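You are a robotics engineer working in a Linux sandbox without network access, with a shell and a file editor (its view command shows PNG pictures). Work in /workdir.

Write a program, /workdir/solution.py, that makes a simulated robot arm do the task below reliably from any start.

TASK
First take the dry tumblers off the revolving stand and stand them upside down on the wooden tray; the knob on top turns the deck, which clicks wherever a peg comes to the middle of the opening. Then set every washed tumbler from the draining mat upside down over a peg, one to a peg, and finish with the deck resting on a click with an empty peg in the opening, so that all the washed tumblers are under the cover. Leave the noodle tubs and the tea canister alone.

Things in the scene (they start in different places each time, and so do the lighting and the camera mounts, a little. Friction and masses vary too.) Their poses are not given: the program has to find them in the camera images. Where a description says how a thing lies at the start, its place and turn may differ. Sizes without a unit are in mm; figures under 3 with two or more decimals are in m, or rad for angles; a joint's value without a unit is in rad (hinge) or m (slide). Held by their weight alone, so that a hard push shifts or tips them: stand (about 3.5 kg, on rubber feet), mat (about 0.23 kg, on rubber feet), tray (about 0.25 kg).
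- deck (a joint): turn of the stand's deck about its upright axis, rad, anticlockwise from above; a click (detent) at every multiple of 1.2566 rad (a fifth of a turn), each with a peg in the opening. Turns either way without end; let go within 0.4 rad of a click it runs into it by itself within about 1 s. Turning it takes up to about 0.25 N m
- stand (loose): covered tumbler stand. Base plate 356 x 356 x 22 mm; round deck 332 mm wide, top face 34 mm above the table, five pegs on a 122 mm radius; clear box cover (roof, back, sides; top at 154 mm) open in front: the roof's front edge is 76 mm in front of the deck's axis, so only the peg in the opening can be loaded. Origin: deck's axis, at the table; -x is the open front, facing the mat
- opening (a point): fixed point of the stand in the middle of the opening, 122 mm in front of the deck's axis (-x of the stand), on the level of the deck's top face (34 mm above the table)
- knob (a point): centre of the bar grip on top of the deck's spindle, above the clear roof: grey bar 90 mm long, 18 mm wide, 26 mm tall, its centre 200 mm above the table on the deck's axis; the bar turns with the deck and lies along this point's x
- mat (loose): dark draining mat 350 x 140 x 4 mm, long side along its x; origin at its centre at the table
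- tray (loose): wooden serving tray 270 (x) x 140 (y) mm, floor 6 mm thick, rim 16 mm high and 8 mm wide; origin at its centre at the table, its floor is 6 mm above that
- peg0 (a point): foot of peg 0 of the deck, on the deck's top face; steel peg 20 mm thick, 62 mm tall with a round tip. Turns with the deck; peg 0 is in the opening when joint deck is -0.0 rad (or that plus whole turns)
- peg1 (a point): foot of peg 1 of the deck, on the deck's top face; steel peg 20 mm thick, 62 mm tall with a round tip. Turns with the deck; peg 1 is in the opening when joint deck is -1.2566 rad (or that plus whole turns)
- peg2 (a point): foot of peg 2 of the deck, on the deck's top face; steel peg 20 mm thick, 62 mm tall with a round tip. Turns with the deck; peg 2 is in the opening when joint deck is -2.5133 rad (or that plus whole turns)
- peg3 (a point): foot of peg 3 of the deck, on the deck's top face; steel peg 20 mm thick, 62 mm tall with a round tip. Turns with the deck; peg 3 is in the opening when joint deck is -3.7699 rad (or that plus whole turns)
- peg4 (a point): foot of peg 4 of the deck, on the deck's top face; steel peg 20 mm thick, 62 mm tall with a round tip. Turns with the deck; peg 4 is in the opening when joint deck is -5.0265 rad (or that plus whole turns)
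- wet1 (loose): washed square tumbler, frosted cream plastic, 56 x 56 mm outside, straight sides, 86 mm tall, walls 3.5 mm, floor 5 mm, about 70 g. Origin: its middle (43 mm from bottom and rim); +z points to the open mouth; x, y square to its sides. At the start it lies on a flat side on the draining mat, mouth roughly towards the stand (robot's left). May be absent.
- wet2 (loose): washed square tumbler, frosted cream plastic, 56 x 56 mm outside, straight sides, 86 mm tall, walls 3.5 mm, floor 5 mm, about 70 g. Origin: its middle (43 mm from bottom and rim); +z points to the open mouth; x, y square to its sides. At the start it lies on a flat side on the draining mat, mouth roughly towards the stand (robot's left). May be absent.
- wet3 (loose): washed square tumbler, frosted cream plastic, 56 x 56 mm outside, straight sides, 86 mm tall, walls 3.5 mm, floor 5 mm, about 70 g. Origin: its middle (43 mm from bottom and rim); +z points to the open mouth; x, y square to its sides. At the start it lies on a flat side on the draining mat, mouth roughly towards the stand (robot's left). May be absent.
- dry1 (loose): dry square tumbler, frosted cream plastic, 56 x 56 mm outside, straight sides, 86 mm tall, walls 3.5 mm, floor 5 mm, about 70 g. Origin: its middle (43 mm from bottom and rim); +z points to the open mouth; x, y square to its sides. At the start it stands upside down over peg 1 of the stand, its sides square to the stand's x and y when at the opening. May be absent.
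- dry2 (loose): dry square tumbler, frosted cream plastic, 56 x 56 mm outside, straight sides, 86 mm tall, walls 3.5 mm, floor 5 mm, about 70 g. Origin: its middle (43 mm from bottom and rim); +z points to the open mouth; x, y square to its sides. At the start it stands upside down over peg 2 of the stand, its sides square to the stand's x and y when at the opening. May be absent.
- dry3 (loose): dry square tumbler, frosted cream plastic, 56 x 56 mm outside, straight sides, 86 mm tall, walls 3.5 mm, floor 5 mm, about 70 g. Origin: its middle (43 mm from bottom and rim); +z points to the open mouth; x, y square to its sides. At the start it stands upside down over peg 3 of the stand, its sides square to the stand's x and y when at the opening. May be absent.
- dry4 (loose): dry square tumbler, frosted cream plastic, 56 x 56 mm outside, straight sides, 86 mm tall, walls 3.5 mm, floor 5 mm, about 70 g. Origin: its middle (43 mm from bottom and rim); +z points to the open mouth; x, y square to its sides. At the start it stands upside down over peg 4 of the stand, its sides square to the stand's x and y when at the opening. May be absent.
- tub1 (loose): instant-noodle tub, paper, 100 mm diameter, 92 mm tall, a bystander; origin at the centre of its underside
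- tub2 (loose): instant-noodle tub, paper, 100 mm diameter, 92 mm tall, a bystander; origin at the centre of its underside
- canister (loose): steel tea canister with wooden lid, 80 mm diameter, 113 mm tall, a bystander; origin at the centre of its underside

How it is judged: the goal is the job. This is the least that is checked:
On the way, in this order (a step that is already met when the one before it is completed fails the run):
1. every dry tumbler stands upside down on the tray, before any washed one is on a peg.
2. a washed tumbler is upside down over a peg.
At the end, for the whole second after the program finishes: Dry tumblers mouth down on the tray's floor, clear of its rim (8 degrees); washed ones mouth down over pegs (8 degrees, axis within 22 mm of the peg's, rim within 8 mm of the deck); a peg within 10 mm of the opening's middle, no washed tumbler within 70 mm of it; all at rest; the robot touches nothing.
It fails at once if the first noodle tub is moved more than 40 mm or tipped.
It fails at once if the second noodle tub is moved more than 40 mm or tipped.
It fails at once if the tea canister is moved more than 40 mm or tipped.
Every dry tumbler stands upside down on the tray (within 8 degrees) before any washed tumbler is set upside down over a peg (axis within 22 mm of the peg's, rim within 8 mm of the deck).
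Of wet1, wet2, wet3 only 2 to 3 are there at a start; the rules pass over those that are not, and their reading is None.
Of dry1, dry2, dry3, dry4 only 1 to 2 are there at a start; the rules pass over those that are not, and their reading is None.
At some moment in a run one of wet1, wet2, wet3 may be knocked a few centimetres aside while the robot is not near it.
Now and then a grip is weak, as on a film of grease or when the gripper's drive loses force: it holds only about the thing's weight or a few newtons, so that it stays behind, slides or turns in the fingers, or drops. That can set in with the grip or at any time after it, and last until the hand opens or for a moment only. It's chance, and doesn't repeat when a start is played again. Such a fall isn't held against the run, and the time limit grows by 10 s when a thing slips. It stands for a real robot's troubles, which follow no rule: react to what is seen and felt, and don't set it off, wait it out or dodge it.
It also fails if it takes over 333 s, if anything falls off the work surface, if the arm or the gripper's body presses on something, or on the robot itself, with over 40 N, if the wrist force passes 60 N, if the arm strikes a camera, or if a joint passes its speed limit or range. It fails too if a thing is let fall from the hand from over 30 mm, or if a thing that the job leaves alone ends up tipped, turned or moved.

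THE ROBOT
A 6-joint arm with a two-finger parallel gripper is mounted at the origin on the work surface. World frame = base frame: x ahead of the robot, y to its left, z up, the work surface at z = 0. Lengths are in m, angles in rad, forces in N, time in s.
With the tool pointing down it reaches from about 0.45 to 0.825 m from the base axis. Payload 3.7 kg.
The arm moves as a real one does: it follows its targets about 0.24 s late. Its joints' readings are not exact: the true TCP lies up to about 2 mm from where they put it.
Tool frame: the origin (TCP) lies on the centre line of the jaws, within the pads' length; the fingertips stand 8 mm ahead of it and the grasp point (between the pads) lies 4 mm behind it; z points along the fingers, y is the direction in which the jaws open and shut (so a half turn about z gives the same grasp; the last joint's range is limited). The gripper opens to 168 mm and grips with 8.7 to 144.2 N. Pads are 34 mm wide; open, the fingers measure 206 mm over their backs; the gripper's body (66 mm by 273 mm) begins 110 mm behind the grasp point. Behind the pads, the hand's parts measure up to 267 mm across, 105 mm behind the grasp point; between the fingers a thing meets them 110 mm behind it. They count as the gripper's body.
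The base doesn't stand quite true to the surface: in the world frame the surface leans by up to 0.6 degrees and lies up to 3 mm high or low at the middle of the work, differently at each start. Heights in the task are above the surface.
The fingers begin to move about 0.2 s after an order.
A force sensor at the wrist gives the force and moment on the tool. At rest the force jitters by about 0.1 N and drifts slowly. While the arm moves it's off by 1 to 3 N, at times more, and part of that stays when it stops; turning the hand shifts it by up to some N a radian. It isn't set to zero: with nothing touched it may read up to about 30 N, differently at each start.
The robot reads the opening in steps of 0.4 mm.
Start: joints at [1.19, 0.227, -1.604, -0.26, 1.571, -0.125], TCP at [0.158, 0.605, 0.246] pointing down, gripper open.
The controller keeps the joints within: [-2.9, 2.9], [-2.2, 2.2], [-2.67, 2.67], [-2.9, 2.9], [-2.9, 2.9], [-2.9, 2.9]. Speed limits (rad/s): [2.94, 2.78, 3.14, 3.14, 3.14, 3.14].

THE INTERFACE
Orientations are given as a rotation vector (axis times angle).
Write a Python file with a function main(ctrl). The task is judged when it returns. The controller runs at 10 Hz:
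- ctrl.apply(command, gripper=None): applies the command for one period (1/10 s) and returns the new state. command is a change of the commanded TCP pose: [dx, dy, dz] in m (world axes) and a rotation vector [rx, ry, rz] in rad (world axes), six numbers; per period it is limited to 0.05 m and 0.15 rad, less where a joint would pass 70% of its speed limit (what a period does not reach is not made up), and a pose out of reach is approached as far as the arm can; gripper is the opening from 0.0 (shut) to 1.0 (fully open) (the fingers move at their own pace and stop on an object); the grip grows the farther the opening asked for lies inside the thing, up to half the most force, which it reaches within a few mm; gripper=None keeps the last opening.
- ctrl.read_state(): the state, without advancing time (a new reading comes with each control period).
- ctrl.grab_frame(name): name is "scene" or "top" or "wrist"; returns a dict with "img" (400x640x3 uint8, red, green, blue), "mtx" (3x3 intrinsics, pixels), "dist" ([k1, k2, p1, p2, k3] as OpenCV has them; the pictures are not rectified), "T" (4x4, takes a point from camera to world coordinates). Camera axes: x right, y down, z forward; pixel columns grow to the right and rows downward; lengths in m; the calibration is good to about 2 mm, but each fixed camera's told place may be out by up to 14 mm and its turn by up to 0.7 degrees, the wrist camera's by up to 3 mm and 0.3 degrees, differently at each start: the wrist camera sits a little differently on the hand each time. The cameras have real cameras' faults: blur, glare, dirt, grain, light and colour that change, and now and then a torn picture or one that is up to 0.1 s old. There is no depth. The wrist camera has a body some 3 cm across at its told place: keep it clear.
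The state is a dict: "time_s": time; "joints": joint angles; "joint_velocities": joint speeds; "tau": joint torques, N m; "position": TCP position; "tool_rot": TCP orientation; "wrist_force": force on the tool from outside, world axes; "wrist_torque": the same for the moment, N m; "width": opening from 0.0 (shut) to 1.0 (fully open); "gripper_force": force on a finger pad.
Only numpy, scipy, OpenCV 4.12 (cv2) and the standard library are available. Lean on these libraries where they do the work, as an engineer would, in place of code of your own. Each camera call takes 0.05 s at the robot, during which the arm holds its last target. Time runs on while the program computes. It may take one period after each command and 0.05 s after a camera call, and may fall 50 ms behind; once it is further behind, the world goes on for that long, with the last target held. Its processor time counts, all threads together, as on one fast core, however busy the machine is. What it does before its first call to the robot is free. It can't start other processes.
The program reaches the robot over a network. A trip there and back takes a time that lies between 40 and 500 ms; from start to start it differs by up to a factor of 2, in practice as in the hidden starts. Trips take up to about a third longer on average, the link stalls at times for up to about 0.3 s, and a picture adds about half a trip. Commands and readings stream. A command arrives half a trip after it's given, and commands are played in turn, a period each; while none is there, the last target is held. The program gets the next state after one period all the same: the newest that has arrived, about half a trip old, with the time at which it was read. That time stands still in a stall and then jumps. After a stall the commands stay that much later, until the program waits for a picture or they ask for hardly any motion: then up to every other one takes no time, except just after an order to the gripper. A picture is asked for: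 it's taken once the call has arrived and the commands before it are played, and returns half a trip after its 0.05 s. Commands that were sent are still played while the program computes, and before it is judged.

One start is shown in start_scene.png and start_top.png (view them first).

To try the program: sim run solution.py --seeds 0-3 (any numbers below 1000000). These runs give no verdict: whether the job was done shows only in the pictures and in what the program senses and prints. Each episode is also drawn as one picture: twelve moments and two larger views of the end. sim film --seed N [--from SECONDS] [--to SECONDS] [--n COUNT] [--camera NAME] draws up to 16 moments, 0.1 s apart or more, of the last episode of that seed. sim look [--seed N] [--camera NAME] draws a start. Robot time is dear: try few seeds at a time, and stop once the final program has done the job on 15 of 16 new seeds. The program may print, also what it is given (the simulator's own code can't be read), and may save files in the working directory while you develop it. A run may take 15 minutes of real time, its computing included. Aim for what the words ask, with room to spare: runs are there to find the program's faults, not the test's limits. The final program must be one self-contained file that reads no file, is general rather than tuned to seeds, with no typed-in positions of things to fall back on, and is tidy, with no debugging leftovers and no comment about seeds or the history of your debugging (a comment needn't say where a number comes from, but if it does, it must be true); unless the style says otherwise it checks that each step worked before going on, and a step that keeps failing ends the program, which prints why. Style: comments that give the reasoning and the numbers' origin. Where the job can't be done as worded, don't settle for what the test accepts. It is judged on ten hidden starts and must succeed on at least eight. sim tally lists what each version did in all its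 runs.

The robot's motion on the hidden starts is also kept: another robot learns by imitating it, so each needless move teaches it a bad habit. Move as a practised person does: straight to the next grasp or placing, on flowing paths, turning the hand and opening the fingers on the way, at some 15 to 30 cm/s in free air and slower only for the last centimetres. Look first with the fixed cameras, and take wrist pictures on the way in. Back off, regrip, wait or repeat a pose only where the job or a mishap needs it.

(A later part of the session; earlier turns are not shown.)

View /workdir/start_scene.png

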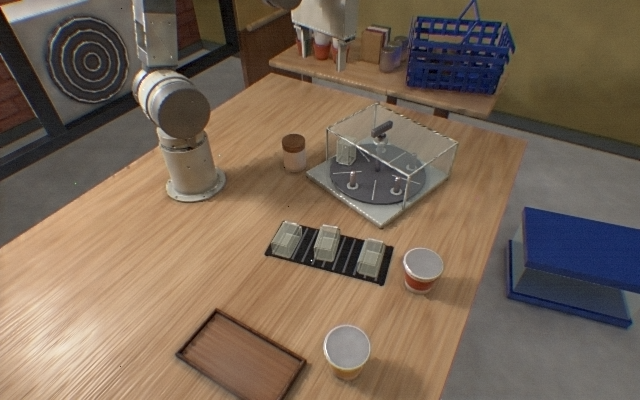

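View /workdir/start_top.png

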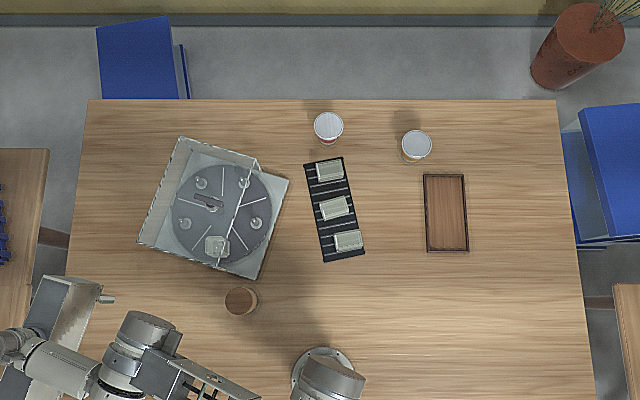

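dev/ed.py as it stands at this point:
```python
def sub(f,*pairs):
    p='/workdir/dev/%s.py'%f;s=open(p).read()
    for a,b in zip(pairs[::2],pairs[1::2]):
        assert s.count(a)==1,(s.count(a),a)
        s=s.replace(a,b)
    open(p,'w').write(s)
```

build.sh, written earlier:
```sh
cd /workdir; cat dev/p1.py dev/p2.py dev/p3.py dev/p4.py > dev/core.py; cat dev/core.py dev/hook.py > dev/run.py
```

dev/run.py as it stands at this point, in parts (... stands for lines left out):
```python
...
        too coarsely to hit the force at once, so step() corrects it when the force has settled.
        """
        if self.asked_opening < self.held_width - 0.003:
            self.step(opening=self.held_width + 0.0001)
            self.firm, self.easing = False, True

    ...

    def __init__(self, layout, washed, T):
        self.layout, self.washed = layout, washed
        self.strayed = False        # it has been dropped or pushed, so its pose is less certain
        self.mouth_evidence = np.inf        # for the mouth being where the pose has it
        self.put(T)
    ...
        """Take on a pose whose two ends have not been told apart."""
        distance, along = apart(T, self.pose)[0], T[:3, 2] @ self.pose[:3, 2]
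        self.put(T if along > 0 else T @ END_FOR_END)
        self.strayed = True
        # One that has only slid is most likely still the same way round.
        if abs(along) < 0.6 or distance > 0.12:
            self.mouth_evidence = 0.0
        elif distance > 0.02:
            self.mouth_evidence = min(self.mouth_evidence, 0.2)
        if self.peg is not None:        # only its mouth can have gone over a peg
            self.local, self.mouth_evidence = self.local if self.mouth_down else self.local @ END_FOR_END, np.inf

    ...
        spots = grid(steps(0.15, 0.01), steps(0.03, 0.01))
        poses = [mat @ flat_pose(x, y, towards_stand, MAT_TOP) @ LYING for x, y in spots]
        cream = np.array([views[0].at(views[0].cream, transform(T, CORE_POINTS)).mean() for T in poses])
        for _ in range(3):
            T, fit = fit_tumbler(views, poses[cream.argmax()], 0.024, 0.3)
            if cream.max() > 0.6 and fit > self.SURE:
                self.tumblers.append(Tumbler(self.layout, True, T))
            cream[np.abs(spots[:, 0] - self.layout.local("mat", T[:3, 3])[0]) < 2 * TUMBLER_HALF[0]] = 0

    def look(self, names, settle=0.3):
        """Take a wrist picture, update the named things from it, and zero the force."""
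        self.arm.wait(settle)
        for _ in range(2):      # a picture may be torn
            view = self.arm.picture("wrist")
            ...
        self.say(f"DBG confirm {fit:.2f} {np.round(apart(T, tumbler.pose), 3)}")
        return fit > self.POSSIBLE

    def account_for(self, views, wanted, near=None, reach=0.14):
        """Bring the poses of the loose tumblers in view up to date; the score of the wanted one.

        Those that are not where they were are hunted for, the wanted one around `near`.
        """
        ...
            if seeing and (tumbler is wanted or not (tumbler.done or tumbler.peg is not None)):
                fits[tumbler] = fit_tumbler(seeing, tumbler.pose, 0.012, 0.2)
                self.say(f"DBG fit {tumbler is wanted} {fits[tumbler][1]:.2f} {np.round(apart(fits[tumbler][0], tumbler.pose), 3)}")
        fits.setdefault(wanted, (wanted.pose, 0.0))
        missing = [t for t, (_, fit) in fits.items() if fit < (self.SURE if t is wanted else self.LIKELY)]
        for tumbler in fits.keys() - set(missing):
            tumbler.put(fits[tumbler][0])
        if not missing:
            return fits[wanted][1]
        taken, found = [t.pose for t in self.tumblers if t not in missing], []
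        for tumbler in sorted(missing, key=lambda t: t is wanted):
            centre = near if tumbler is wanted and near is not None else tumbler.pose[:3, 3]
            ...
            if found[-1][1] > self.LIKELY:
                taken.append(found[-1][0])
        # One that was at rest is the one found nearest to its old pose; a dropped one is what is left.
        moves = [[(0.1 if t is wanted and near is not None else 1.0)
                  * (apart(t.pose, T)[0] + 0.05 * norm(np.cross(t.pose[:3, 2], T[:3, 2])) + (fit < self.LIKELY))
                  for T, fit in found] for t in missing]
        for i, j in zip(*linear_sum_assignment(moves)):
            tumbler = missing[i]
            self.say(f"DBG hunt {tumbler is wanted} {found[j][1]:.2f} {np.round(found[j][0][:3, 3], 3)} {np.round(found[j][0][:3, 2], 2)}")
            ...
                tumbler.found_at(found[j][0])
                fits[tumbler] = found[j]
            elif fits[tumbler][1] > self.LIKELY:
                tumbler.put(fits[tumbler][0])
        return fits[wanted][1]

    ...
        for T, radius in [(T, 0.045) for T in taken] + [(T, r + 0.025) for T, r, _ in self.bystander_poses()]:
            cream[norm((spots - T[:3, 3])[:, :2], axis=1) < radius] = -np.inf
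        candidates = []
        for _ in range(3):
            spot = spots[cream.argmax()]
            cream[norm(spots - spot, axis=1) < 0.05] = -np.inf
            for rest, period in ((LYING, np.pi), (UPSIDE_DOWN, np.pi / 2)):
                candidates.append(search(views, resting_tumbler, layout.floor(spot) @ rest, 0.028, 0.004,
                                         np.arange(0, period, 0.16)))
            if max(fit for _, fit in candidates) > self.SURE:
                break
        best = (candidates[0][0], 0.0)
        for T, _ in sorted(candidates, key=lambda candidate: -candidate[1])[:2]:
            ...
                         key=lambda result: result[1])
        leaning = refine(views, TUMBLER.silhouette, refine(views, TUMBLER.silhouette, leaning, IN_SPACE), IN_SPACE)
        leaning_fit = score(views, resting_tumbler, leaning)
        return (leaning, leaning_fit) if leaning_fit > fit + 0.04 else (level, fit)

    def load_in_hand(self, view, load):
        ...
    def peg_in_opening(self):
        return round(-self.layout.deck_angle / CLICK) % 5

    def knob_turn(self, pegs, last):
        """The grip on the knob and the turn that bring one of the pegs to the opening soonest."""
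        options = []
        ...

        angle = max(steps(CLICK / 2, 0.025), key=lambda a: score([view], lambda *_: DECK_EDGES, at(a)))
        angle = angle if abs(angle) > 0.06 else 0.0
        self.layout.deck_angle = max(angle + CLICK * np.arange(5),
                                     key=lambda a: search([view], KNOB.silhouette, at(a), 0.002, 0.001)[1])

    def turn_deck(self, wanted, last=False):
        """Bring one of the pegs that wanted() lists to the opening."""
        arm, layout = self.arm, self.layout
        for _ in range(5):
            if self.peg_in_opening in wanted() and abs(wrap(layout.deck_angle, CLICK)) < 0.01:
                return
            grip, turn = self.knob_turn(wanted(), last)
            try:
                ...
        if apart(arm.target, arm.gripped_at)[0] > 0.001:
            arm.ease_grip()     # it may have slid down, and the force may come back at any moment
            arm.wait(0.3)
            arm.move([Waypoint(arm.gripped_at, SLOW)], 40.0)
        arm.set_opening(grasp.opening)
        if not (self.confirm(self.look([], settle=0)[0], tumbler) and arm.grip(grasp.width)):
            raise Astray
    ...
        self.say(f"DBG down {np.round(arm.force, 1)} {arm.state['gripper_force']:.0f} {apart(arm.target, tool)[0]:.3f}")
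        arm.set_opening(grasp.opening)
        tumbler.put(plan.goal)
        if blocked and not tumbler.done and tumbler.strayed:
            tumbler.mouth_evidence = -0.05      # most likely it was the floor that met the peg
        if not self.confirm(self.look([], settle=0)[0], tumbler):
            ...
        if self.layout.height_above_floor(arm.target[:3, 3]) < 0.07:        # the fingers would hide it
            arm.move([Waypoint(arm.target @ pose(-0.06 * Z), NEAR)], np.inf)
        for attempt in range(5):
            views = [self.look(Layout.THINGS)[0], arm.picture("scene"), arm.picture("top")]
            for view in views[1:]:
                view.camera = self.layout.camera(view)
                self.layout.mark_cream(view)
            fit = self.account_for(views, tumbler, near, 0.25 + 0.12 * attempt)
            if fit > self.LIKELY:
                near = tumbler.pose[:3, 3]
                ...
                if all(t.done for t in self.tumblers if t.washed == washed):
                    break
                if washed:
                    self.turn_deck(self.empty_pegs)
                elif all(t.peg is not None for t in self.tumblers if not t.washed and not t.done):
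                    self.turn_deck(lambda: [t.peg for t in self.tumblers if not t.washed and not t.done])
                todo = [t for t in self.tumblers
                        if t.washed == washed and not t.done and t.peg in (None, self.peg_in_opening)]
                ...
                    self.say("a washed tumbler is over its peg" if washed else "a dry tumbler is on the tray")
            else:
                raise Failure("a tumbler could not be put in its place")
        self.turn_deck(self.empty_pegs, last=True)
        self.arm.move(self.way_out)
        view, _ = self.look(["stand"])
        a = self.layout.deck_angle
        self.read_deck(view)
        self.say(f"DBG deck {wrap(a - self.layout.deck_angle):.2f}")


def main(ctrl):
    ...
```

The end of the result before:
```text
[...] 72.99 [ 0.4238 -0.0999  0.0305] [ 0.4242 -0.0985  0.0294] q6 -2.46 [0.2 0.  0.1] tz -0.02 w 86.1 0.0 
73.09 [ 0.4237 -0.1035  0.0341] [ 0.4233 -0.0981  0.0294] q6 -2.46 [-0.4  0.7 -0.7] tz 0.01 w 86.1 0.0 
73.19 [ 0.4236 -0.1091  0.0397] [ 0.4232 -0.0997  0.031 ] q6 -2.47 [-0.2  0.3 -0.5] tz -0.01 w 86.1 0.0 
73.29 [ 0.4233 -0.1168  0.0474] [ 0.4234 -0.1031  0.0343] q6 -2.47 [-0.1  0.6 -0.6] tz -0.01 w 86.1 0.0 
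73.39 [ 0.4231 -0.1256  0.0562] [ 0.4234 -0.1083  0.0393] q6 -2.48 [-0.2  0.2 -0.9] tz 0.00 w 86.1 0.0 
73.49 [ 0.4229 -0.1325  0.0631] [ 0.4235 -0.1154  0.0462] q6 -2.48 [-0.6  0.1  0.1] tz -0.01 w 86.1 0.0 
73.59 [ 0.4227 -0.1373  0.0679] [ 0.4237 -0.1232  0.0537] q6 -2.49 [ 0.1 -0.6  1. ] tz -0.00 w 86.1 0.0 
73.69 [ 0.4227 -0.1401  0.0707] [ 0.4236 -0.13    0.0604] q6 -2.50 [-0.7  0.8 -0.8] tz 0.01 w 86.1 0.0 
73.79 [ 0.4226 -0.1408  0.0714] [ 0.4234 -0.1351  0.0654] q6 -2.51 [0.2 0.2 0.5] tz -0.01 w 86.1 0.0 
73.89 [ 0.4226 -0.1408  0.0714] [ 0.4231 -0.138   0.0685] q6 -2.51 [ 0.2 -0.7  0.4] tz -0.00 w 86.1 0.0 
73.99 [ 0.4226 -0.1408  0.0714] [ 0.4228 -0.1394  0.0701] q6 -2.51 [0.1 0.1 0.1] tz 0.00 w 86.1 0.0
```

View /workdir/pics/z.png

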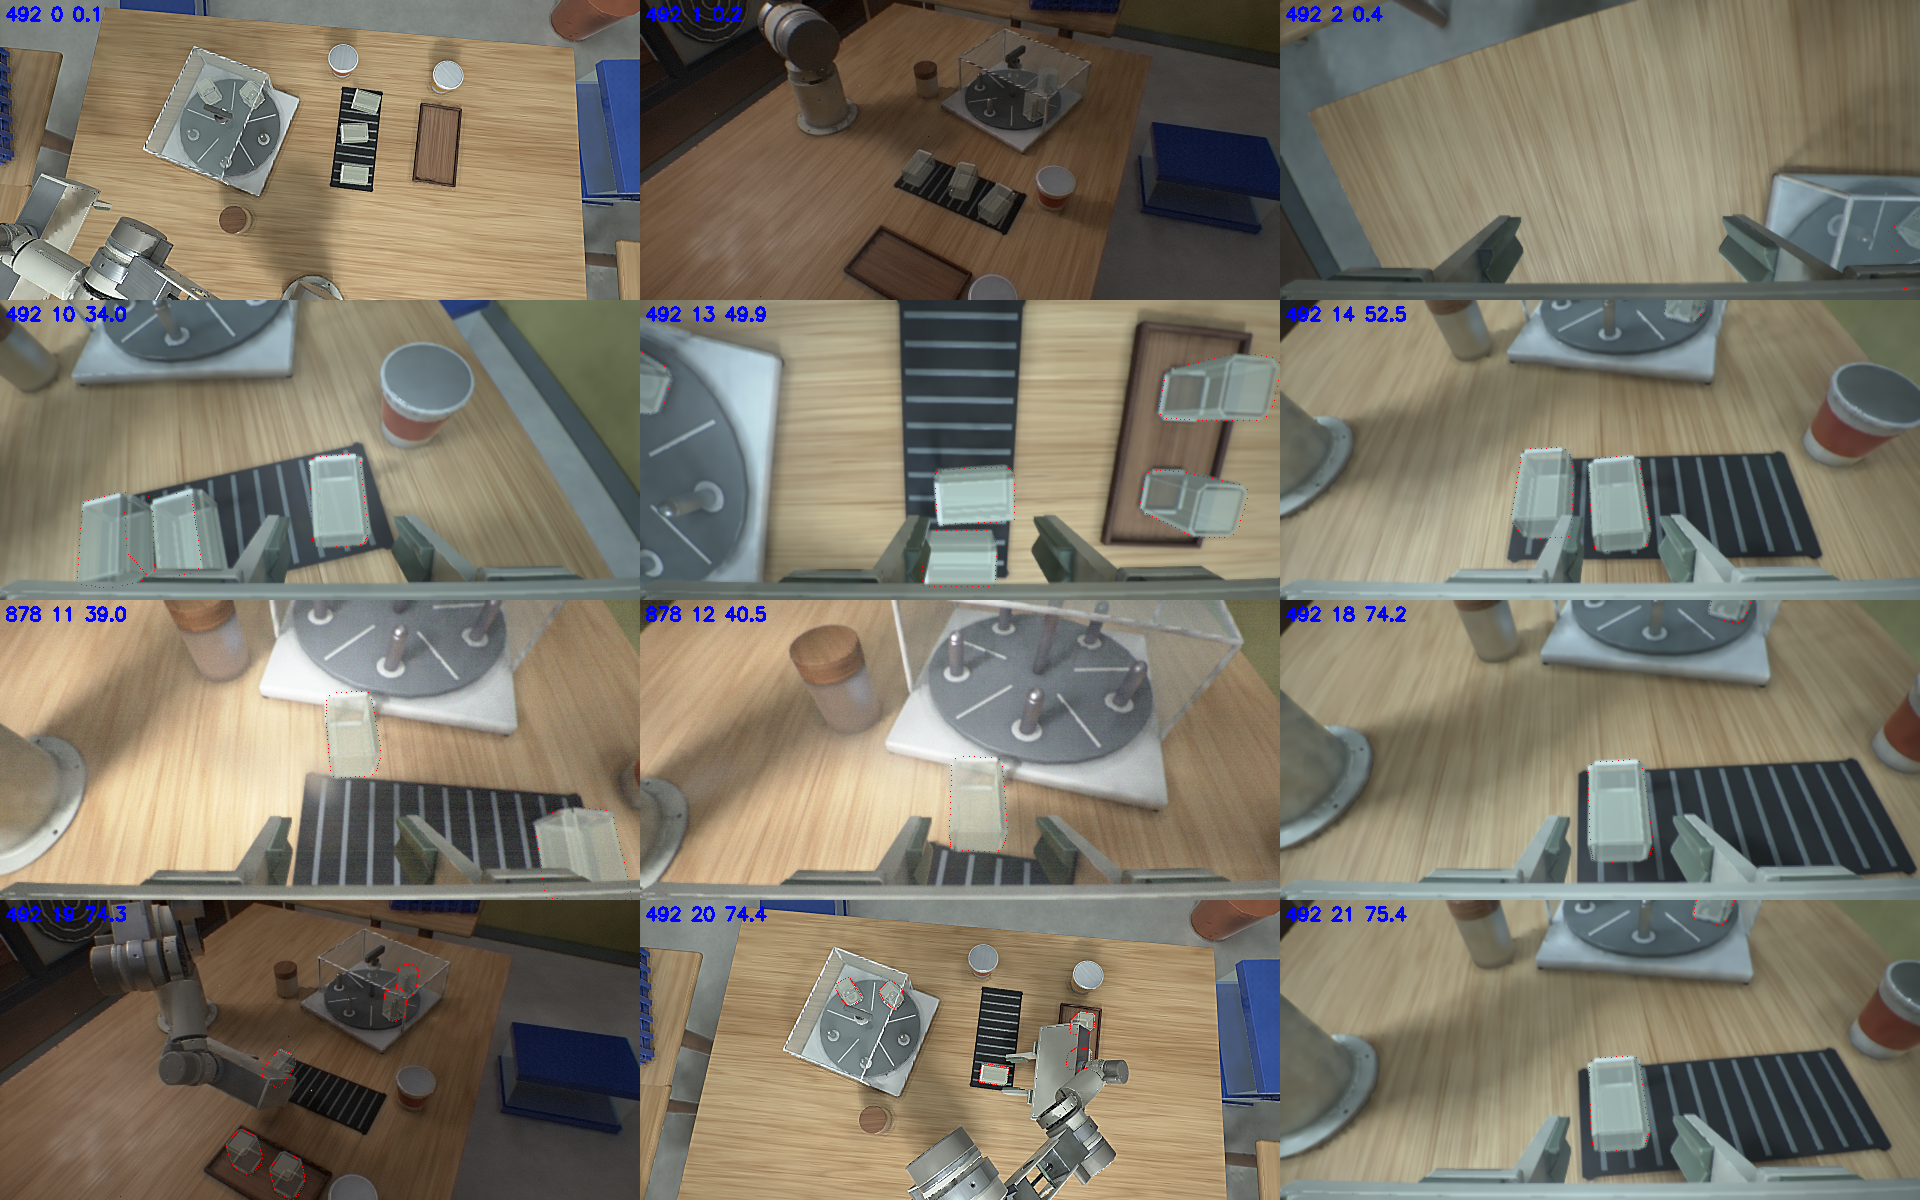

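```bash
cd /workdir/dev; python3 - <<'E'
from ed import sub
sub('p3','self.step(opening=self.held_width + 0.0001)','self.step(opening=min(self.held_width, self.opening) + 0.0001)')
sub('p4','''            arm.move([Waypoint(arm.gripped_at, SLOW)], 40.0)
''','''            with suppress(GripLost):
                arm.move([Waypoint(arm.gripped_at, SLOW)], 35.0)
''',
'''        self.strayed = True
        # One that has only slid is most likely still the same way round.
        if abs(along) < 0.6 or distance > 0.12:
            self.mouth_evidence = 0.0
        elif distance > 0.02:
            self.mouth_evidence = min(self.mouth_evidence, 0.2)
''','''        # One that has only slid is most likely still the same way round.
        if abs(along) < 0.6 or distance > 0.14:
            self.strayed, self.mouth_evidence = True, 0.0
        elif distance > 0.02:
            self.mouth_evidence = min(self.mouth_evidence, 0.2 if self.strayed else 0.6)
''','# it has been dropped or pushed, so its pose is less certain','# it has been dropped or turned over, so its pose is less certain',
'if blocked and not tumbler.done and tumbler.strayed:','if blocked and not tumbler.done and np.isfinite(tumbler.mouth_evidence):',
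'if leaning_fit > fit + 0.04 else','if leaning_fit > max(fit + 0.04, self.SURE) else',
'''    def account_for(self, views, wanted, near=None, reach=0.14):
        """Bring the poses of the loose tumblers in view up to date; the score of the wanted one.
''','''    def fixed_views(self):
        views = [self.arm.picture("top"), self.arm.picture("scene")]
        for view in views:
            view.camera = self.layout.camera(view)
            self.layout.mark_cream(view)
        return views

    def account_for(self, views, wanted=None, near=None, reach=0.14):
        """Bring the poses of the loose tumblers in view up to date; the score of the wanted one.
''',
'''        fits.setdefault(wanted, (wanted.pose, 0.0))
''','''        if wanted:
            fits.setdefault(wanted, (wanted.pose, 0.0))
''',
'''        if not missing:
            return fits[wanted][1]
        taken, found''','''        taken, found''',
'''        moves = [[(0.1 if t is wanted and near is not None else 1.0)
                  * (apart(t.pose, T)[0] + 0.05 * norm(np.cross(t.pose[:3, 2], T[:3, 2])) + (fit < self.LIKELY))
                  for T, fit in found] for t in missing]
        for i, j in zip(*linear_sum_assignment(moves)):''','''        moves = [(0.1 if t is wanted and near is not None else 1.0)
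                 * (apart(t.pose, T)[0] + 0.05 * norm(np.cross(t.pose[:3, 2], T[:3, 2])) + (fit < self.LIKELY))
                 for t in missing for T, fit in found]
        for i, j in zip(*linear_sum_assignment(np.reshape(moves, (len(missing), len(found))))):''',
'''                tumbler.put(fits[tumbler][0])
        return fits[wanted][1]''','''                tumbler.put(fits[tumbler][0])
        return fits[wanted][1] if wanted else None''',
'''            views = [self.look(Layout.THINGS)[0], arm.picture("scene"), arm.picture("top")]
            for view in views[1:]:
                view.camera = self.layout.camera(view)
                self.layout.mark_cream(view)
''','''            views = [self.look(Layout.THINGS)[0], *self.fixed_views()]
''',
'''                    self.turn_deck(self.empty_pegs)
                elif''','''                    self.turn_deck(self.empty_pegs)
                    self.account_for(self.fixed_views())        # one may have been knocked meanwhile
                elif''',
'''        self.turn_deck(self.empty_pegs, last=True)
        self.arm.move(self.way_out)
        view, _ = self.look(["stand"])
        a = self.layout.deck_angle
        self.read_deck(view)
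        self.say(f"DBG deck {wrap(a - self.layout.deck_angle):.2f}")
''','''        for _ in range(3):
            self.turn_deck(self.empty_pegs, last=True)
            self.arm.move(self.way_out)
            self.way_out = []
            self.read_deck(self.look(["stand"])[0])
            if self.rests_at(self.empty_pegs()):
                return
        raise Failure("the deck does not stay on a click with an empty peg in the opening")
''',
'''            if self.peg_in_opening in wanted() and abs(wrap(layout.deck_angle, CLICK)) < 0.01:
''','''            if self.rests_at(wanted()):
''',
'''    def knob_turn(self, pegs, last):''','''    def rests_at(self, pegs):
        return self.peg_in_opening in pegs and abs(wrap(self.layout.deck_angle, CLICK)) < 0.01

    def knob_turn(self, pegs, last):''',
'''        self.layout.deck_angle = max(angle + CLICK * np.arange(5),
                                     key=lambda a: search([view], KNOB.silhouette, at(a), 0.002, 0.001)[1])
''','''        self.say(f"DBG deck {angle} {self.layout.deck_angle / CLICK % 5:.1f} {[round(float(search([view], KNOB.silhouette, at(a), 0.002, 0.001)[1]), 2) for a in angle + CLICK * np.arange(5)]}")
        self.layout.deck_angle = max(angle + CLICK * np.arange(5),
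                                     key=lambda a: search([view], KNOB.silhouette, at(a), 0.002, 0.001)[1])
''')
E
cd ..; sh dev/build.sh; sim run dev/run.py --seeds 16-23 | grep -v "DBG pegs [ts]" | grep -v "drawn"
```

```text
seed 16: ran (112.57 s, 4.33 s of it while the program computed)
  peaks (forces smoothed over 0.04 s; joint_speed as a share of its limit): {'wrist_N': 25.44, 'joint_speed': 0.52}
  printed:
      0.5 s  3 washed tumblers on the mat
      3.6 s  DBG pegs wrist [ 0.    0.91 -0.01  0.84 -0.03] [0.  2.1 2.2 2.2 2.3]
      7.1 s  turned peg 1 to the opening
      9.3 s  DBG onpeg 0.74 [0.003 0.022]
     14.7 s  DBG hand 0.52 0.03 0.007 0.01
     15.9 s  DBG down [ 0.7 -0.3 -0.3] 10 0.000
     16.6 s  DBG confirm 0.79 [0.002 0.009]
     16.6 s  a dry tumbler is on the tray
     24.1 s  turned peg 3 to the opening
     26.1 s  DBG onpeg 0.67 [0.004 0.003]
     31.4 s  DBG hand 0.64 -0.00 0.001 0.00
     32.5 s  DBG down [-0.1  0.1 -0.1] 10 0.000
     33.2 s  DBG confirm 0.76 [0.002 0.018]
     33.2 s  a dry tumbler is on the tray
     33.6 s  DBG fit False 0.83 [0.    0.018]
     33.6 s  DBG fit False 0.60 [0.001 0.007]
     33.6 s  DBG fit False 0.60 [0.001 0.017]
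     36.5 s  DBG fit True 0.72 [0.004 0.034]
     36.5 s  DBG fit False 0.74 [0.003 0.027]
     36.5 s  DBG fit False 0.73 [0.004 0.014]
     41.8 s  DBG hand 0.24 0.16 0.044 0.84
     41.8 s  the tumbler has slipped in the fingers; allowing for that
     46.6 s  the tumbler slipped out of the fingers; looking for it
     49.0 s  DBG fit True 0.35 [0.012 0.119]
     49.0 s  DBG fit False 0.79 [0.002 0.014]
     49.0 s  DBG fit False 0.86 [0.003 0.013]
     49.0 s  DBG hunt True 0.77 [0.515 0.114 0.052] [0.24 0.82 0.52]
     49.0 s  DBG mouth 0.00 [0.24 0.82 0.52]
     51.1 s  DBG fit True 0.77 [0. 0.]
     51.1 s  DBG fit False 0.79 [0.    0.001]
     51.1 s  DBG fit False 0.82 [0.    0.007]
     51.1 s  DBG mouth 0.00 [0.24 0.82 0.52]
     53.6 s  DBG fit True 0.63 [0.    0.019]
     53.6 s  DBG fit False 0.80 [0.001 0.011]
     53.6 s  DBG fit False 0.78 [0.    0.005]
     53.6 s  DBG hunt True 0.58 [0.516 0.12  0.029] [ 0.26  0.96 -0.  ]
     53.6 s  DBG mouth 0.00 [0.22 0.82 0.52]
     54.8 s  DBG fit False 0.43 [0.004 0.008]
     54.8 s  DBG fit False 0.74 [0.    0.003]
     54.8 s  DBG fit False 0.78 [0.    0.001]
     54.8 s  DBG hunt False 0.46 [0.515 0.128 0.029] [ 0.68  0.74 -0.  ]
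     58.0 s  DBG fit False 0.77 [0.002 0.004]
     58.0 s  DBG fit True 0.80 [0.002 0.038]
     58.0 s  DBG fit False 0.78 [0.001 0.009]
     60.0 s  the grip is weak; gripping again
     61.4 s  DBG confirm 0.74 [0.002 0.026]
     62.2 s  the grip is weak; gripping again
     63.9 s  DBG confirm 0.75 [0.002 0.028]
     68.4 s  DBG hand 0.46 0.00 0.003 0.09
     69.9 s  DBG down [ 0.4 -0.2  0.2] 11 0.000
     70.6 s  DBG confirm 0.54 [0.009 0.071]
     70.6 s  a washed tumbler is over its peg
     76.2 s  turned peg 2 to the opening
     76.5 s  DBG fit False 0.72 [0.011 0.101]
     76.5 s  DBG fit False 0.82 [0.001 0.005]
     79.5 s  DBG fit False 0.74 [0.005 0.013]
     79.5 s  DBG fit True 0.82 [0.001 0.003]
     85.2 s  DBG hand 0.44 0.00 0.004 0.17
     86.7 s  DBG down [ 0.8 -0.1 -0. ] 11 0.000
     87.3 s  DBG confirm 0.48 [0.002 0.11 ]
     87.3 s  a washed tumbler is over its peg
     92.2 s  turned peg 1 to the opening
     92.6 s  DBG fit False 0.71 [0.002 0.055]
     95.7 s  DBG fit True 0.79 [0.003 0.026]
    101.7 s  DBG hand 0.42 -0.01 0.002 0.11
    104.0 s  DBG down [-0.4 -0.6 18.3] 11 0.003
    104.7 s  DBG confirm 0.65 [0.009 0.13 ]
    104.7 s  a washed tumbler is over its peg
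    109.9 s  turned peg 0 to the opening
    111.1 s  DBG deck 0.0 0.0 [0.65, 0.24, 0.38, 0.37, 0.33]
    111.1 s  finished
    tag 2462463039
seed 17: ran (70.42 s, 1.43 s of it while the program computed)
  peaks (forces smoothed over 0.04 s; joint_speed as a share of its limit): {'wrist_N': 19.11, 'joint_speed': 0.51}
  printed:
      0.5 s  3 washed tumblers on the mat
      3.7 s  DBG pegs wrist [0.   0.99 0.07 0.06 0.01] [0.  2.3 2.2 2.2 2.3]
      7.2 s  turned peg 1 to the opening
      9.4 s  DBG onpeg 0.71 [0.002 0.107]
     14.8 s  DBG hand 0.58 -0.03 0.004 0.01
     16.0 s  DBG down [ 0.   0.2 -0.5] 13 0.000
     16.7 s  DBG confirm 0.74 [0.   0.06]
     16.7 s  a dry tumbler is on the tray
     17.0 s  DBG fit False 0.87 [0.    0.011]
     17.0 s  DBG fit False 0.88 [0.    0.007]
     17.0 s  DBG fit False 0.85 [0.001 0.01 ]
     19.9 s  DBG fit False 0.78 [0.003 0.008]
     19.9 s  DBG fit True 0.82 [0.001 0.002]
     19.9 s  DBG fit False 0.77 [0.001 0.007]
     21.8 s  the grip is weak; gripping again
     23.4 s  DBG confirm 0.75 [0.002 0.032]
     27.8 s  DBG hand 0.59 -0.01 0.002 0.01
     29.3 s  DBG down [-0.2  0.4 -0.5] 10 0.000
     30.3 s  DBG confirm 0.75 [0.003 0.138]
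     30.3 s  a washed tumbler is over its peg
     35.5 s  turned peg 0 to the opening
     35.9 s  DBG fit False 0.86 [0.001 0.009]
     35.9 s  DBG fit False 0.84 [0.    0.002]
     38.8 s  DBG fit False 0.82 [0.   0.01]
     38.8 s  DBG fit True 0.82 [0.    0.005]
     44.4 s  DBG hand 0.58 -0.01 0.001 0.06
     45.9 s  DBG down [ 0.2  0.3 -0.3] 11 0.000
     46.5 s  DBG confirm 0.73 [0.003 0.06 ]
     46.5 s  a washed tumbler is over its peg
     51.1 s  turned peg 4 to the opening
     51.6 s  DBG fit False 0.85 [0.    0.001]
     55.2 s  DBG fit True 0.82 [0.001 0.021]
     60.7 s  DBG hand 0.50 0.01 0.008 0.20
     62.2 s  DBG down [ 0.  -0.1  0.2] 12 0.000
     62.9 s  DBG confirm 0.73 [0.004 0.16 ]
     62.9 s  a washed tumbler is over its peg
     67.8 s  turned peg 3 to the opening
     69.0 s  DBG deck 0.0 2.0 [0.35, 0.35, 0.66, 0.28, 0.35]
     69.0 s  finished
    tag 2462404626
seed 18: ran (77.68 s, 2.19 s of it while the program computed)
  peaks (forces smoothed over 0.04 s; joint_speed as a share of its limit): {'wrist_N': 18.02, 'joint_speed': 0.52}
  printed:
      0.4 s  3 washed tumblers on the mat
      4.3 s  DBG pegs wrist [0.   0.21 0.31 1.11 0.2 ] [0.  2.5 1.7 1.6 2.3]
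      8.6 s  turned peg 3 to the opening
     10.6 s  DBG onpeg 0.76 [0.003 0.008]
     15.9 s  DBG hand 0.53 -0.00 0.006 0.00
     17.1 s  DBG down [ 0.3 -0.1 -0.5] 10 0.000
     17.7 s  DBG confirm 0.74 [0.    0.021]
     17.7 s  a dry tumbler is on the tray
     18.0 s  DBG fit False 0.37 [0.01  0.087]
     18.0 s  DBG fit False 0.84 [0. 0.]
     18.0 s  DBG fit False 0.84 [0.001 0.004]
     18.0 s  DBG hunt False 0.78 [ 0.443 -0.076  0.031] [-0.04  1.    0.01]
     21.1 s  DBG fit True 0.65 [0.001 0.005]
     21.1 s  DBG fit False 0.62 [0.001 0.005]
     21.1 s  DBG hunt True 0.66 [ 0.594 -0.038  0.033] [0.17 0.99 0.01]
     26.9 s  DBG hand 0.45 -0.01 0.003 0.01
     28.4 s  DBG down [ 0.2 -0.2 -0.5] 10 0.000
     29.1 s  DBG confirm 0.67 [0.004 0.073]
     29.1 s  a washed tumbler is over its peg
     34.5 s  turned peg 2 to the opening
     34.8 s  DBG fit False 0.78 [0.001 0.   ]
     34.8 s  DBG fit False 0.84 [0.001 0.025]
     38.3 s  DBG fit True 0.71 [0.001 0.01 ]
     44.1 s  DBG hand 0.50 -0.01 0.005 0.05
     46.2 s  DBG down [-1.4 -1.8 12. ] 6 0.005
     46.9 s  DBG confirm 0.68 [0.002 0.026]
     46.9 s  a washed tumbler is over its peg
     51.5 s  turned peg 1 to the opening
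     51.9 s  DBG fit False 0.78 [0.    0.003]
     54.8 s  DBG fit True 0.46 [0.007 0.062]
     54.8 s  DBG hunt True 0.46 [ 0.444 -0.082  0.032] [0.03 1.   0.01]
     54.8 s  the tumbler is not where it should be; looking for it
     56.0 s  DBG fit True 0.71 [0.    0.047]
     56.0 s  DBG mouth 0.69 [0.01 1.   0.01]
     56.3 s  DBG fit False 0.79 [0.   0.03]
     59.6 s  DBG fit True 0.78 [0.002 0.005]
     66.1 s  DBG hand 0.37 0.01 0.012 0.08
     69.0 s  DBG down [-0.1 -0.2  0.1] 10 0.004
     70.0 s  DBG confirm 0.59 [0.004 0.067]
     70.0 s  a washed tumbler is over its peg
     75.1 s  turned peg 0 to the opening
     76.3 s  DBG deck 0.0 0.0 [0.61, 0.24, 0.43, 0.39, 0.31]
     76.3 s  finished
    tag 2462362882
seed 19: ran (68.62 s, 1.36 s of it while the program computed)
  peaks (forces smoothed over 0.04 s; joint_speed as a share of its limit): {'wrist_N': 19.54, 'joint_speed': 0.51}
  printed:
      0.6 s  2 washed tumblers on the mat
      3.8 s  DBG pegs wrist [0.   1.02 0.08 0.02 0.89] [0.  2.3 2.3 2.2 2.2]
      7.2 s  turned peg 4 to the opening
      9.3 s  DBG onpeg 0.75 [0.003 0.065]
     14.6 s  DBG hand 0.64 0.00 0.005 0.01
     15.8 s  DBG down [ 0.2 -0.3  0.7] 6 0.000
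     17.0 s  DBG confirm 0.75 [0.001 0.006]
     17.0 s  a dry tumbler is on the tray
     24.4 s  turned peg 1 to the opening
     26.6 s  DBG onpeg 0.73 [0.005 0.035]
     31.8 s  DBG hand 0.60 0.05 0.007 0.00
     33.0 s  DBG down [ 0.3  0.5 -0.6] 10 0.000
     33.7 s  DBG confirm 0.69 [0.001 0.045]
     33.7 s  a dry tumbler is on the tray
     34.0 s  DBG fit False 0.36 [0.023 0.031]
     34.0 s  DBG fit False 0.89 [0.    0.002]
     34.0 s  DBG hunt False 0.88 [ 0.541 -0.073  0.031] [0.02 1.   0.  ]
     36.8 s  DBG fit True 0.82 [0.001 0.01 ]
     36.8 s  DBG fit False 0.82 [0.001 0.001]
     42.5 s  DBG hand 0.52 -0.01 0.003 0.12
     44.0 s  DBG down [ 0.3 -0.1 -0.3] 10 0.000
     44.7 s  DBG confirm 0.74 [0.002 0.109]
     44.7 s  a washed tumbler is over its peg
     49.7 s  turned peg 0 to the opening
     50.0 s  DBG fit False 0.88 [0.004 0.006]
     53.7 s  DBG fit True 0.82 [0.003 0.02 ]
     59.5 s  DBG hand 0.54 -0.01 0.001 0.08
     61.0 s  DBG down [0.6 0.1 0. ] 11 0.000
     61.7 s  DBG confirm 0.72 [0.003 0.055]
     61.7 s  a washed tumbler is over its peg
     66.0 s  turned peg 4 to the opening
     67.2 s  DBG deck 0.0 1.0 [0.3, 0.59, 0.32, 0.33, 0.35]
     67.2 s  finished
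    tag 2462432243
seed 20: ran (68.98 s, 1.1 s of it while the program computed)
  peaks (forces smoothed over 0.04 s; joint_speed as a share of its limit): {'wrist_N': 30.49, 'joint_speed': 0.5}
  printed:
      0.4 s  2 washed tumblers on the mat
      3.7 s  DBG pegs wrist [ 0.    1.04 -0.    0.01  0.98] [0.  2.3 2.3 2.2 2.3]
      7.1 s  turned peg 4 to the opening
      9.3 s  DBG onpeg 0.78 [0.002 0.004]
     14.3 s  DBG hand 0.63 0.00 0.001 0.00
     15.5 s  DBG down [ 0.1 -0.  -0.1] 9 0.000
     16.1 s  DBG confirm 0.78 [0.002 0.03 ]
     16.1 s  a dry tumbler is on the tray
     23.4 s  turned peg 1 to the opening
     25.6 s  DBG onpeg 0.76 [0.    0.023]
     30.7 s  DBG hand 0.69 0.00 0.002 0.00
     31.9 s  DBG down [ 0.1  0.3 -0.1] 10 0.000
     32.6 s  DBG confirm 0.76 [0.001 0.019]
     32.6 s  a dry tumbler is on the tray
     32.9 s  DBG fit False 0.89 [0.    0.004]
     35.8 s  DBG fit True 0.82 [0.001 0.02 ]
     41.3 s  DBG hand 0.51 0.00 0.003 0.16
     42.8 s  DBG down [ 0.5 -0.  -0.6] 11 0.000
     43.7 s  DBG confirm 0.71 [0.    0.045]
     43.7 s  a washed tumbler is over its peg
     48.9 s  turned peg 0 to the opening
     49.2 s  DBG fit False 0.88 [0.001 0.001]
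     52.1 s  DBG fit True 0.82 [0.002 0.018]
     54.1 s  the grip is weak; gripping again
     55.6 s  DBG confirm 0.78 [0.    0.031]
     59.9 s  DBG hand 0.55 -0.00 0.000 0.03
     61.4 s  DBG down [-0.   0.1 -0.2] 10 0.000
     62.0 s  DBG confirm 0.70 [0.002 0.109]
     62.0 s  a washed tumbler is over its peg
     66.4 s  turned peg 4 to the opening
     67.6 s  DBG deck 0.0 1.0 [0.33, 0.66, 0.3, 0.34, 0.35]
     67.6 s  finished
    tag 2531165231
seed 21: ran (48.54 s, 6.85 s of it while the program computed)
  peaks (forces smoothed over 0.04 s; joint_speed as a share of its limit): {'wrist_N': 13.25, 'joint_speed': 0.44}
  printed:
      0.3 s  3 washed tumblers on the mat
      3.6 s  DBG pegs wrist [ 0.    0.02  0.84  0.04 -0.03] [0.  2.1 2.3 2.2 2.2]
      7.8 s  turned peg 2 to the opening
      9.8 s  DBG onpeg 0.81 [0.008 0.041]
     14.7 s  DBG hand 0.59 -0.00 0.005 0.01
     15.8 s  DBG down [0.4 0.2 0.4] 10 0.000
     16.5 s  DBG confirm 0.78 [0.002 0.018]
     16.5 s  a dry tumbler is on the tray
     16.7 s  DBG fit False 0.78 [0.001 0.003]
     16.7 s  DBG fit False 0.77 [0.    0.014]
     16.7 s  DBG fit False 0.77 [0.    0.001]
     19.3 s  DBG fit True 0.80 [0.001 0.012]
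     19.3 s  DBG fit False 0.78 [0.001 0.024]
     19.3 s  DBG fit False 0.71 [0.001 0.01 ]
     19.6 s  DBG fit False 0.83 [0.001 0.035]
     19.6 s  DBG fit False 0.81 [0.001 0.02 ]
     19.6 s  DBG fit False 0.82 [0.001 0.03 ]
     20.7 s  DBG fit True 0.80 [0.001 0.036]
     20.7 s  DBG fit False 0.79 [0.001 0.017]
     20.7 s  DBG fit False 0.71 [0.001 0.027]
     21.0 s  DBG fit False 0.83 [0.002 0.034]
     21.0 s  DBG fit False 0.81 [0.002 0.017]
     21.0 s  DBG fit False 0.82 [0.001 0.018]
     22.2 s  DBG fit True 0.81 [0.002 0.029]
     22.2 s  DBG fit False 0.79 [0.002 0.017]
     22.2 s  DBG fit False 0.71 [0.001 0.008]
     22.5 s  DBG fit False 0.83 [0.001 0.024]
     22.5 s  DBG fit False 0.81 [0.002 0.025]
     22.5 s  DBG fit False 0.82 [0.001 0.019]
     23.6 s  DBG fit True 0.81 [0.001 0.029]
     23.6 s  DBG fit False 0.79 [0.002 0.024]
     23.6 s  DBG fit False 0.72 [0.001 0.031]
     23.9 s  DBG fit False 0.83 [0.001 0.028]
     23.9 s  DBG fit False 0.81 [0.002 0.019]
     23.9 s  DBG fit False 0.82 [0.   0.02]
     25.1 s  DBG fit True 0.80 [0.001 0.026]
     25.1 s  DBG fit False 0.79 [0.002 0.019]
     25.1 s  DBG fit False 0.71 [0.    0.013]
     25.4 s  DBG fit False 0.83 [0.001 0.025]
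     25.4 s  DBG fit False 0.81 [0.002 0.021]
     25.4 s  DBG fit False 0.82 [0.001 0.023]
     26.5 s  DBG fit True 0.81 [0.001 0.023]
     26.5 s  DBG fit False 0.79 [0.002 0.02 ]
     26.5 s  DBG fit False 0.71 [0.001 0.027]
     26.9 s  DBG fit False 0.83 [0.001 0.023]
     26.9 s  DBG fit False 0.81 [0.002 0.016]
     26.9 s  DBG fit False 0.82 [0.    0.018]
     28.0 s  DBG fit True 0.81 [0.001 0.023]
     28.0 s  DBG fit False 0.79 [0.002 0.018]
     28.0 s  DBG fit False 0.71 [0.    0.011]
     28.3 s  DBG fit False 0.83 [0.001 0.023]
     28.3 s  DBG fit False 0.81 [0.002 0.025]
     28.3 s  DBG fit False 0.82 [0.    0.012]
     29.5 s  DBG fit True 0.81 [0.001 0.024]
     29.5 s  DBG fit False 0.79 [0.002 0.023]
     29.5 s  DBG fit False 0.71 [0.    0.012]
     29.8 s  DBG fit False 0.83 [0.001 0.023]
     29.8 s  DBG fit False 0.81 [0.002 0.019]
     29.8 s  DBG fit False 0.82 [0.001 0.018]
     31.0 s  DBG fit True 0.81 [0.001 0.023]
     31.0 s  DBG fit False 0.79 [0.002 0.018]
     31.0 s  DBG fit False 0.71 [0.001 0.022]
     31.3 s  DBG fit False 0.83 [0.001 0.026]
     31.3 s  DBG fit False 0.81 [0.002 0.018]
     31.3 s  DBG fit False 0.82 [0.    0.012]
     32.4 s  DBG fit True 0.81 [0.001 0.024]
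     32.4 s  DBG fit False 0.79 [0.002 0.018]
     32.4 s  DBG fit False 0.71 [0.    0.007]
     32.8 s  DBG fit False 0.83 [0.001 0.022]
     32.8 s  DBG fit False 0.81 [0.002 0.019]
     32.8 s  DBG fit False 0.82 [0.   0.01]
     33.9 s  DBG fit True 0.81 [0.001 0.029]
     33.9 s  DBG fit False 0.79 [0.002 0.019]
     33.9 s  DBG fit False 0.72 [0.    0.016]
     34.2 s  DBG fit False 0.83 [0.001 0.031]
     34.2 s  DBG fit False 0.81 [0.002 0.014]
     34.2 s  DBG fit False 0.82 [0.001 0.016]
     35.4 s  DBG fit True 0.81 [0.002 0.024]
     35.4 s  DBG fit False 0.79 [0.002 0.016]
     35.4 s  DBG fit False 0.72 [0.    0.012]
     35.7 s  DBG fit False 0.83 [0.001 0.023]
     35.7 s  DBG fit False 0.81 [0.002 0.018]
     35.7 s  DBG fit False 0.82 [0.    0.007]
     36.8 s  DBG fit True 0.81 [0.001 0.025]
     36.8 s  DBG fit False 0.79 [0.002 0.015]
     36.8 s  DBG fit False 0.72 [0.    0.009]
     37.1 s  DBG fit False 0.83 [0.001 0.023]
     37.1 s  DBG fit False 0.81 [0.002 0.019]
     37.1 s  DBG fit False 0.82 [0.   0.01]
     38.3 s  DBG fit True 0.81 [0.001 0.023]
     38.3 s  DBG fit False 0.80 [0.002 0.021]
     38.3 s  DBG fit False 0.72 [0.    0.009]
     38.6 s  DBG fit False 0.83 [0.001 0.026]
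     38.6 s  DBG fit False 0.81 [0.002 0.018]
     38.6 s  DBG fit False 0.82 [0.    0.009]
     39.8 s  DBG fit True 0.81 [0.001 0.023]
     39.8 s  DBG fit False 0.79 [0.002 0.017]
     39.8 s  DBG fit False 0.71 [0.    0.005]
     40.1 s  DBG fit False 0.83 [0.001 0.022]
     40.1 s  DBG fit False 0.81 [0.002 0.016]
     40.1 s  DBG fit False 0.82 [0.001 0.006]
     41.3 s  DBG fit True 0.81 [0.001 0.023]
     41.3 s  DBG fit False 0.79 [0.002 0.014]
     41.3 s  DBG fit False 0.72 [0.    0.006]
     41.6 s  DBG fit False 0.83 [0.001 0.019]
     41.6 s  DBG fit False 0.81 [0.002 0.017]
     41.6 s  DBG fit False 0.82 [0.001 0.02 ]
     42.8 s  DBG fit True 0.81 [0.001 0.023]
     42.8 s  DBG fit False 0.79 [0.002 0.019]
     42.8 s  DBG fit False 0.72 [0.001 0.033]
     43.1 s  DBG fit False 0.83 [0.002 0.023]
     43.1 s  DBG fit False 0.81 [0.002 0.018]
     43.1 s  DBG fit False 0.82 [0.    0.018]
     44.2 s  DBG fit True 0.81 [0.001 0.023]
     44.2 s  DBG fit False 0.80 [0.002 0.018]
     44.2 s  DBG fit False 0.72 [0.    0.002]
     44.5 s  DBG fit False 0.83 [0.001 0.026]
     44.5 s  DBG fit False 0.81 [0.002 0.019]
     44.5 s  DBG fit False 0.82 [0.001 0.016]
     45.7 s  DBG fit True 0.81 [0.001 0.024]
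     45.7 s  DBG fit False 0.80 [0.002 0.017]
     45.7 s  DBG fit False 0.72 [0.001 0.031]
     46.0 s  DBG fit False 0.83 [0.001 0.023]
     46.0 s  DBG fit False 0.81 [0.002 0.017]
     46.0 s  DBG fit False 0.82 [0.    0.022]
     47.1 s  DBG fit True 0.81 [0.001 0.024]
     47.1 s  DBG fit False 0.79 [0.002 0.017]
     47.1 s  DBG fit False 0.71 [0.    0.017]
     47.1 s  giving up: a tumbler could not be put in its place
    tag 2540204209
seed 22: ran (87.9 s, 1.77 s of it while the program computed)
  peaks (forces smoothed over 0.04 s; joint_speed as a share of its limit): {'wrist_N': 16.07, 'joint_speed': 0.5}
  printed:
      0.3 s  3 washed tumblers on the mat
      3.7 s  DBG pegs wrist [0.   1.15 1.15 0.14 0.07] [0.  2.2 2.3 2.2 2.3]
      7.1 s  turned peg 1 to the opening
      9.3 s  DBG onpeg 0.75 [0.001 0.024]
     14.1 s  DBG hand 0.58 0.03 0.008 0.00
     15.3 s  DBG down [ 0.1  0.3 -0.4] 12 0.000
     15.9 s  DBG confirm 0.75 [0.001 0.014]
     15.9 s  a dry tumbler is on the tray
     22.1 s  turned peg 2 to the opening
     24.2 s  DBG onpeg 0.81 [0.001 0.053]
     26.1 s  the grip is weak; gripping again
     27.4 s  DBG confirm 0.80 [0.003 0.078]
     31.1 s  DBG hand 0.46 0.11 0.012 0.01
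     31.1 s  the tumbler has slipped in the fingers; allowing for that
     33.4 s  DBG down [ 0.2  0.4 -0.3] 6 0.004
     34.0 s  DBG confirm 0.76 [0.    0.044]
     34.0 s  a dry tumbler is on the tray
     34.2 s  DBG fit False 0.89 [0.001 0.003]
     34.2 s  DBG fit False 0.89 [0.001 0.007]
     34.2 s  DBG fit False 0.79 [0.002 0.012]
     39.4 s  DBG fit True 0.80 [0.001 0.014]
     39.4 s  DBG fit False 0.77 [0.001 0.   ]
     39.4 s  DBG fit False 0.72 [0.003 0.013]
     41.3 s  the grip is weak; gripping again
     42.8 s  DBG confirm 0.75 [0.001 0.02 ]
     47.4 s  DBG hand 0.48 0.13 0.014 0.01
     47.4 s  the tumbler has slipped in the fingers; allowing for that
     47.7 s  the tumbler slipped out of the fingers; looking for it
     48.9 s  DBG fit True 0.25 [0.014 0.047]
     48.9 s  DBG fit False 0.81 [0.003 0.013]
     48.9 s  DBG fit False 0.78 [0.004 0.007]
     48.9 s  DBG hunt True 0.86 [0.538 0.122 0.075] [-0. -0. -1.]
     48.9 s  DBG mouth inf [-0. -0. -1.]
     48.9 s  a washed tumbler is over its peg
     53.4 s  turned peg 1 to the opening
     53.8 s  DBG fit False 0.88 [0.002 0.018]
     53.8 s  DBG fit False 0.84 [0.005 0.005]
     57.3 s  DBG fit True 0.82 [0.002 0.006]
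     57.3 s  DBG fit False 0.80 [0.001 0.011]
     62.8 s  DBG hand 0.53 -0.02 0.002 0.20
     64.3 s  DBG down [-0.1 -0.2 -0. ] 11 0.000
     64.9 s  DBG confirm 0.74 [0.005 0.142]
     64.9 s  a washed tumbler is over its peg
     70.3 s  turned peg 0 to the opening
     70.7 s  DBG fit False 0.85 [0.001 0.007]
     73.5 s  DBG fit True 0.82 [0.001 0.015]
     79.0 s  DBG hand 0.49 0.01 0.004 0.27
     80.5 s  DBG down [-0.4 -0.1 -0.7] 11 0.000
     81.2 s  DBG confirm 0.72 [0.005 0.158]
     81.2 s  a washed tumbler is over its peg
     85.4 s  turned peg 4 to the opening
     86.5 s  DBG deck 0.0 1.0 [0.4, 0.61, 0.32, 0.39, 0.42]
     86.5 s  finished
    tag 2543245107
seed 23: ran (109.25 s, 3.55 s of it while the program computed)
  peaks (forces smoothed over 0.04 s; joint_speed as a share of its limit): {'wrist_N': 23.26, 'joint_speed': 0.52}
  printed:
      0.4 s  3 washed tumblers on the mat
      3.7 s  DBG pegs wrist [ 0.   -0.01  0.06  0.76  0.8 ] [0.  2.3 2.3 2.2 2.2]
      7.1 s  turned peg 4 to the opening
      9.3 s  DBG onpeg 0.61 [0.001 0.019]
     14.8 s  DBG hand 0.62 0.00 0.002 0.00
     16.0 s  DBG down [-0.4  0.3 -0.4] 11 0.000
     16.7 s  DBG confirm 0.72 [0.001 0.035]
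     16.7 s  a dry tumbler is on the tray
     23.4 s  turned peg 3 to the opening
     25.4 s  DBG onpeg 0.62 [0.002 0.017]
     30.8 s  DBG hand 0.67 0.00 0.002 0.00
     32.0 s  DBG down [ 0.1  0.3 -0.2] 7 0.000
     32.7 s  DBG confirm 0.74 [0.001 0.007]
     32.7 s  a dry tumbler is on the tray
     33.0 s  DBG fit False 0.86 [0.001 0.003]
     33.0 s  DBG fit False 0.88 [0.001 0.006]
     33.0 s  DBG fit False 0.88 [0.001 0.008]
     35.9 s  DBG fit True 0.77 [0.002 0.011]
     35.9 s  DBG fit False 0.81 [0.002 0.019]
     35.9 s  DBG fit False 0.82 [0.001 0.01 ]
     41.7 s  DBG hand 0.57 -0.00 0.003 0.01
     43.2 s  DBG down [ 0.3 -0.5 -0.4] 5 0.000
     43.9 s  DBG confirm 0.40 [0.001 0.114]
     43.9 s  the tumbler is not where it should be; looking for it
     45.9 s  DBG fit True 0.77 [0.001 0.093]
     45.9 s  DBG fit False 0.37 [0.024 0.148]
     45.9 s  DBG fit False 0.87 [0.002 0.   ]
     45.9 s  DBG hunt False 0.72 [ 0.542 -0.133  0.034] [0.01 1.   0.  ]
     45.9 s  DBG mouth inf [ 0. -0. -1.]
     45.9 s  a washed tumbler is over its peg
     51.6 s  turned peg 2 to the opening
     52.1 s  DBG fit False 0.85 [0.001 0.017]
     52.1 s  DBG fit False 0.85 [0.001 0.017]
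     55.0 s  DBG fit False 0.70 [0.001 0.032]
     55.0 s  DBG fit True 0.77 [0.001 0.007]
     56.9 s  the grip is weak; gripping again
     58.5 s  DBG confirm 0.74 [0.001 0.004]
     59.3 s  the grip is weak; gripping again
     60.9 s  DBG confirm 0.74 [0.001 0.003]
     65.4 s  DBG hand 0.60 -0.01 0.001 0.01
     66.9 s  DBG down [ 0.3 -0.4 -0. ] 9 0.000
     67.6 s  DBG confirm 0.49 [0.007 0.042]
     67.6 s  a washed tumbler is over its peg
     72.4 s  turned peg 1 to the opening
     72.9 s  DBG fit False 0.85 [0.001 0.03 ]
     76.6 s  DBG fit True 0.66 [0.001 0.032]
     76.6 s  DBG hunt True 0.74 [ 0.55  -0.123  0.054] [ 0.19  0.39 -0.9 ]
     77.3 s  DBG fit False 0.81 [0.014 0.035]
     78.7 s  DBG fit True 0.66 [0.003 0.09 ]
     78.7 s  DBG hunt True 0.73 [ 0.538 -0.117  0.048] [ 0.13  0.12 -0.99]
     84.3 s  DBG hand 0.31 0.12 0.033 0.37
     84.3 s  the tumbler has slipped in the fingers; allowing for that
     87.4 s  the tumbler slipped out of the fingers; looking for it
     88.7 s  DBG fit True 0.40 [0.014 0.14 ]
     88.7 s  DBG hunt True 0.55 [0.474 0.039 0.03 ] [0.28 0.96 0.  ]
     91.2 s  DBG fit True 0.40 [0.015 0.179]
     91.2 s  DBG hunt True 0.80 [0.473 0.038 0.03 ] [0.26 0.97 0.  ]
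     91.2 s  DBG mouth 0.28 [-0.26 -0.97 -0.  ]
     91.7 s  DBG fit False 0.76 [0.002 0.029]
     93.4 s  DBG fit True 0.76 [0.003 0.016]
     98.5 s  DBG hand 0.53 -0.00 0.008 0.02
    100.7 s  DBG down [ 0.5 -0.2  1.1] 2 0.004
    101.5 s  DBG confirm 0.45 [0.005 0.164]
    101.5 s  a washed tumbler is over its peg
    106.7 s  turned peg 0 to the opening
    107.8 s  DBG deck 0.0 0.0 [0.68, 0.25, 0.36, 0.37, 0.3]
    107.8 s  finished
    tag 2591904973
8 run
```

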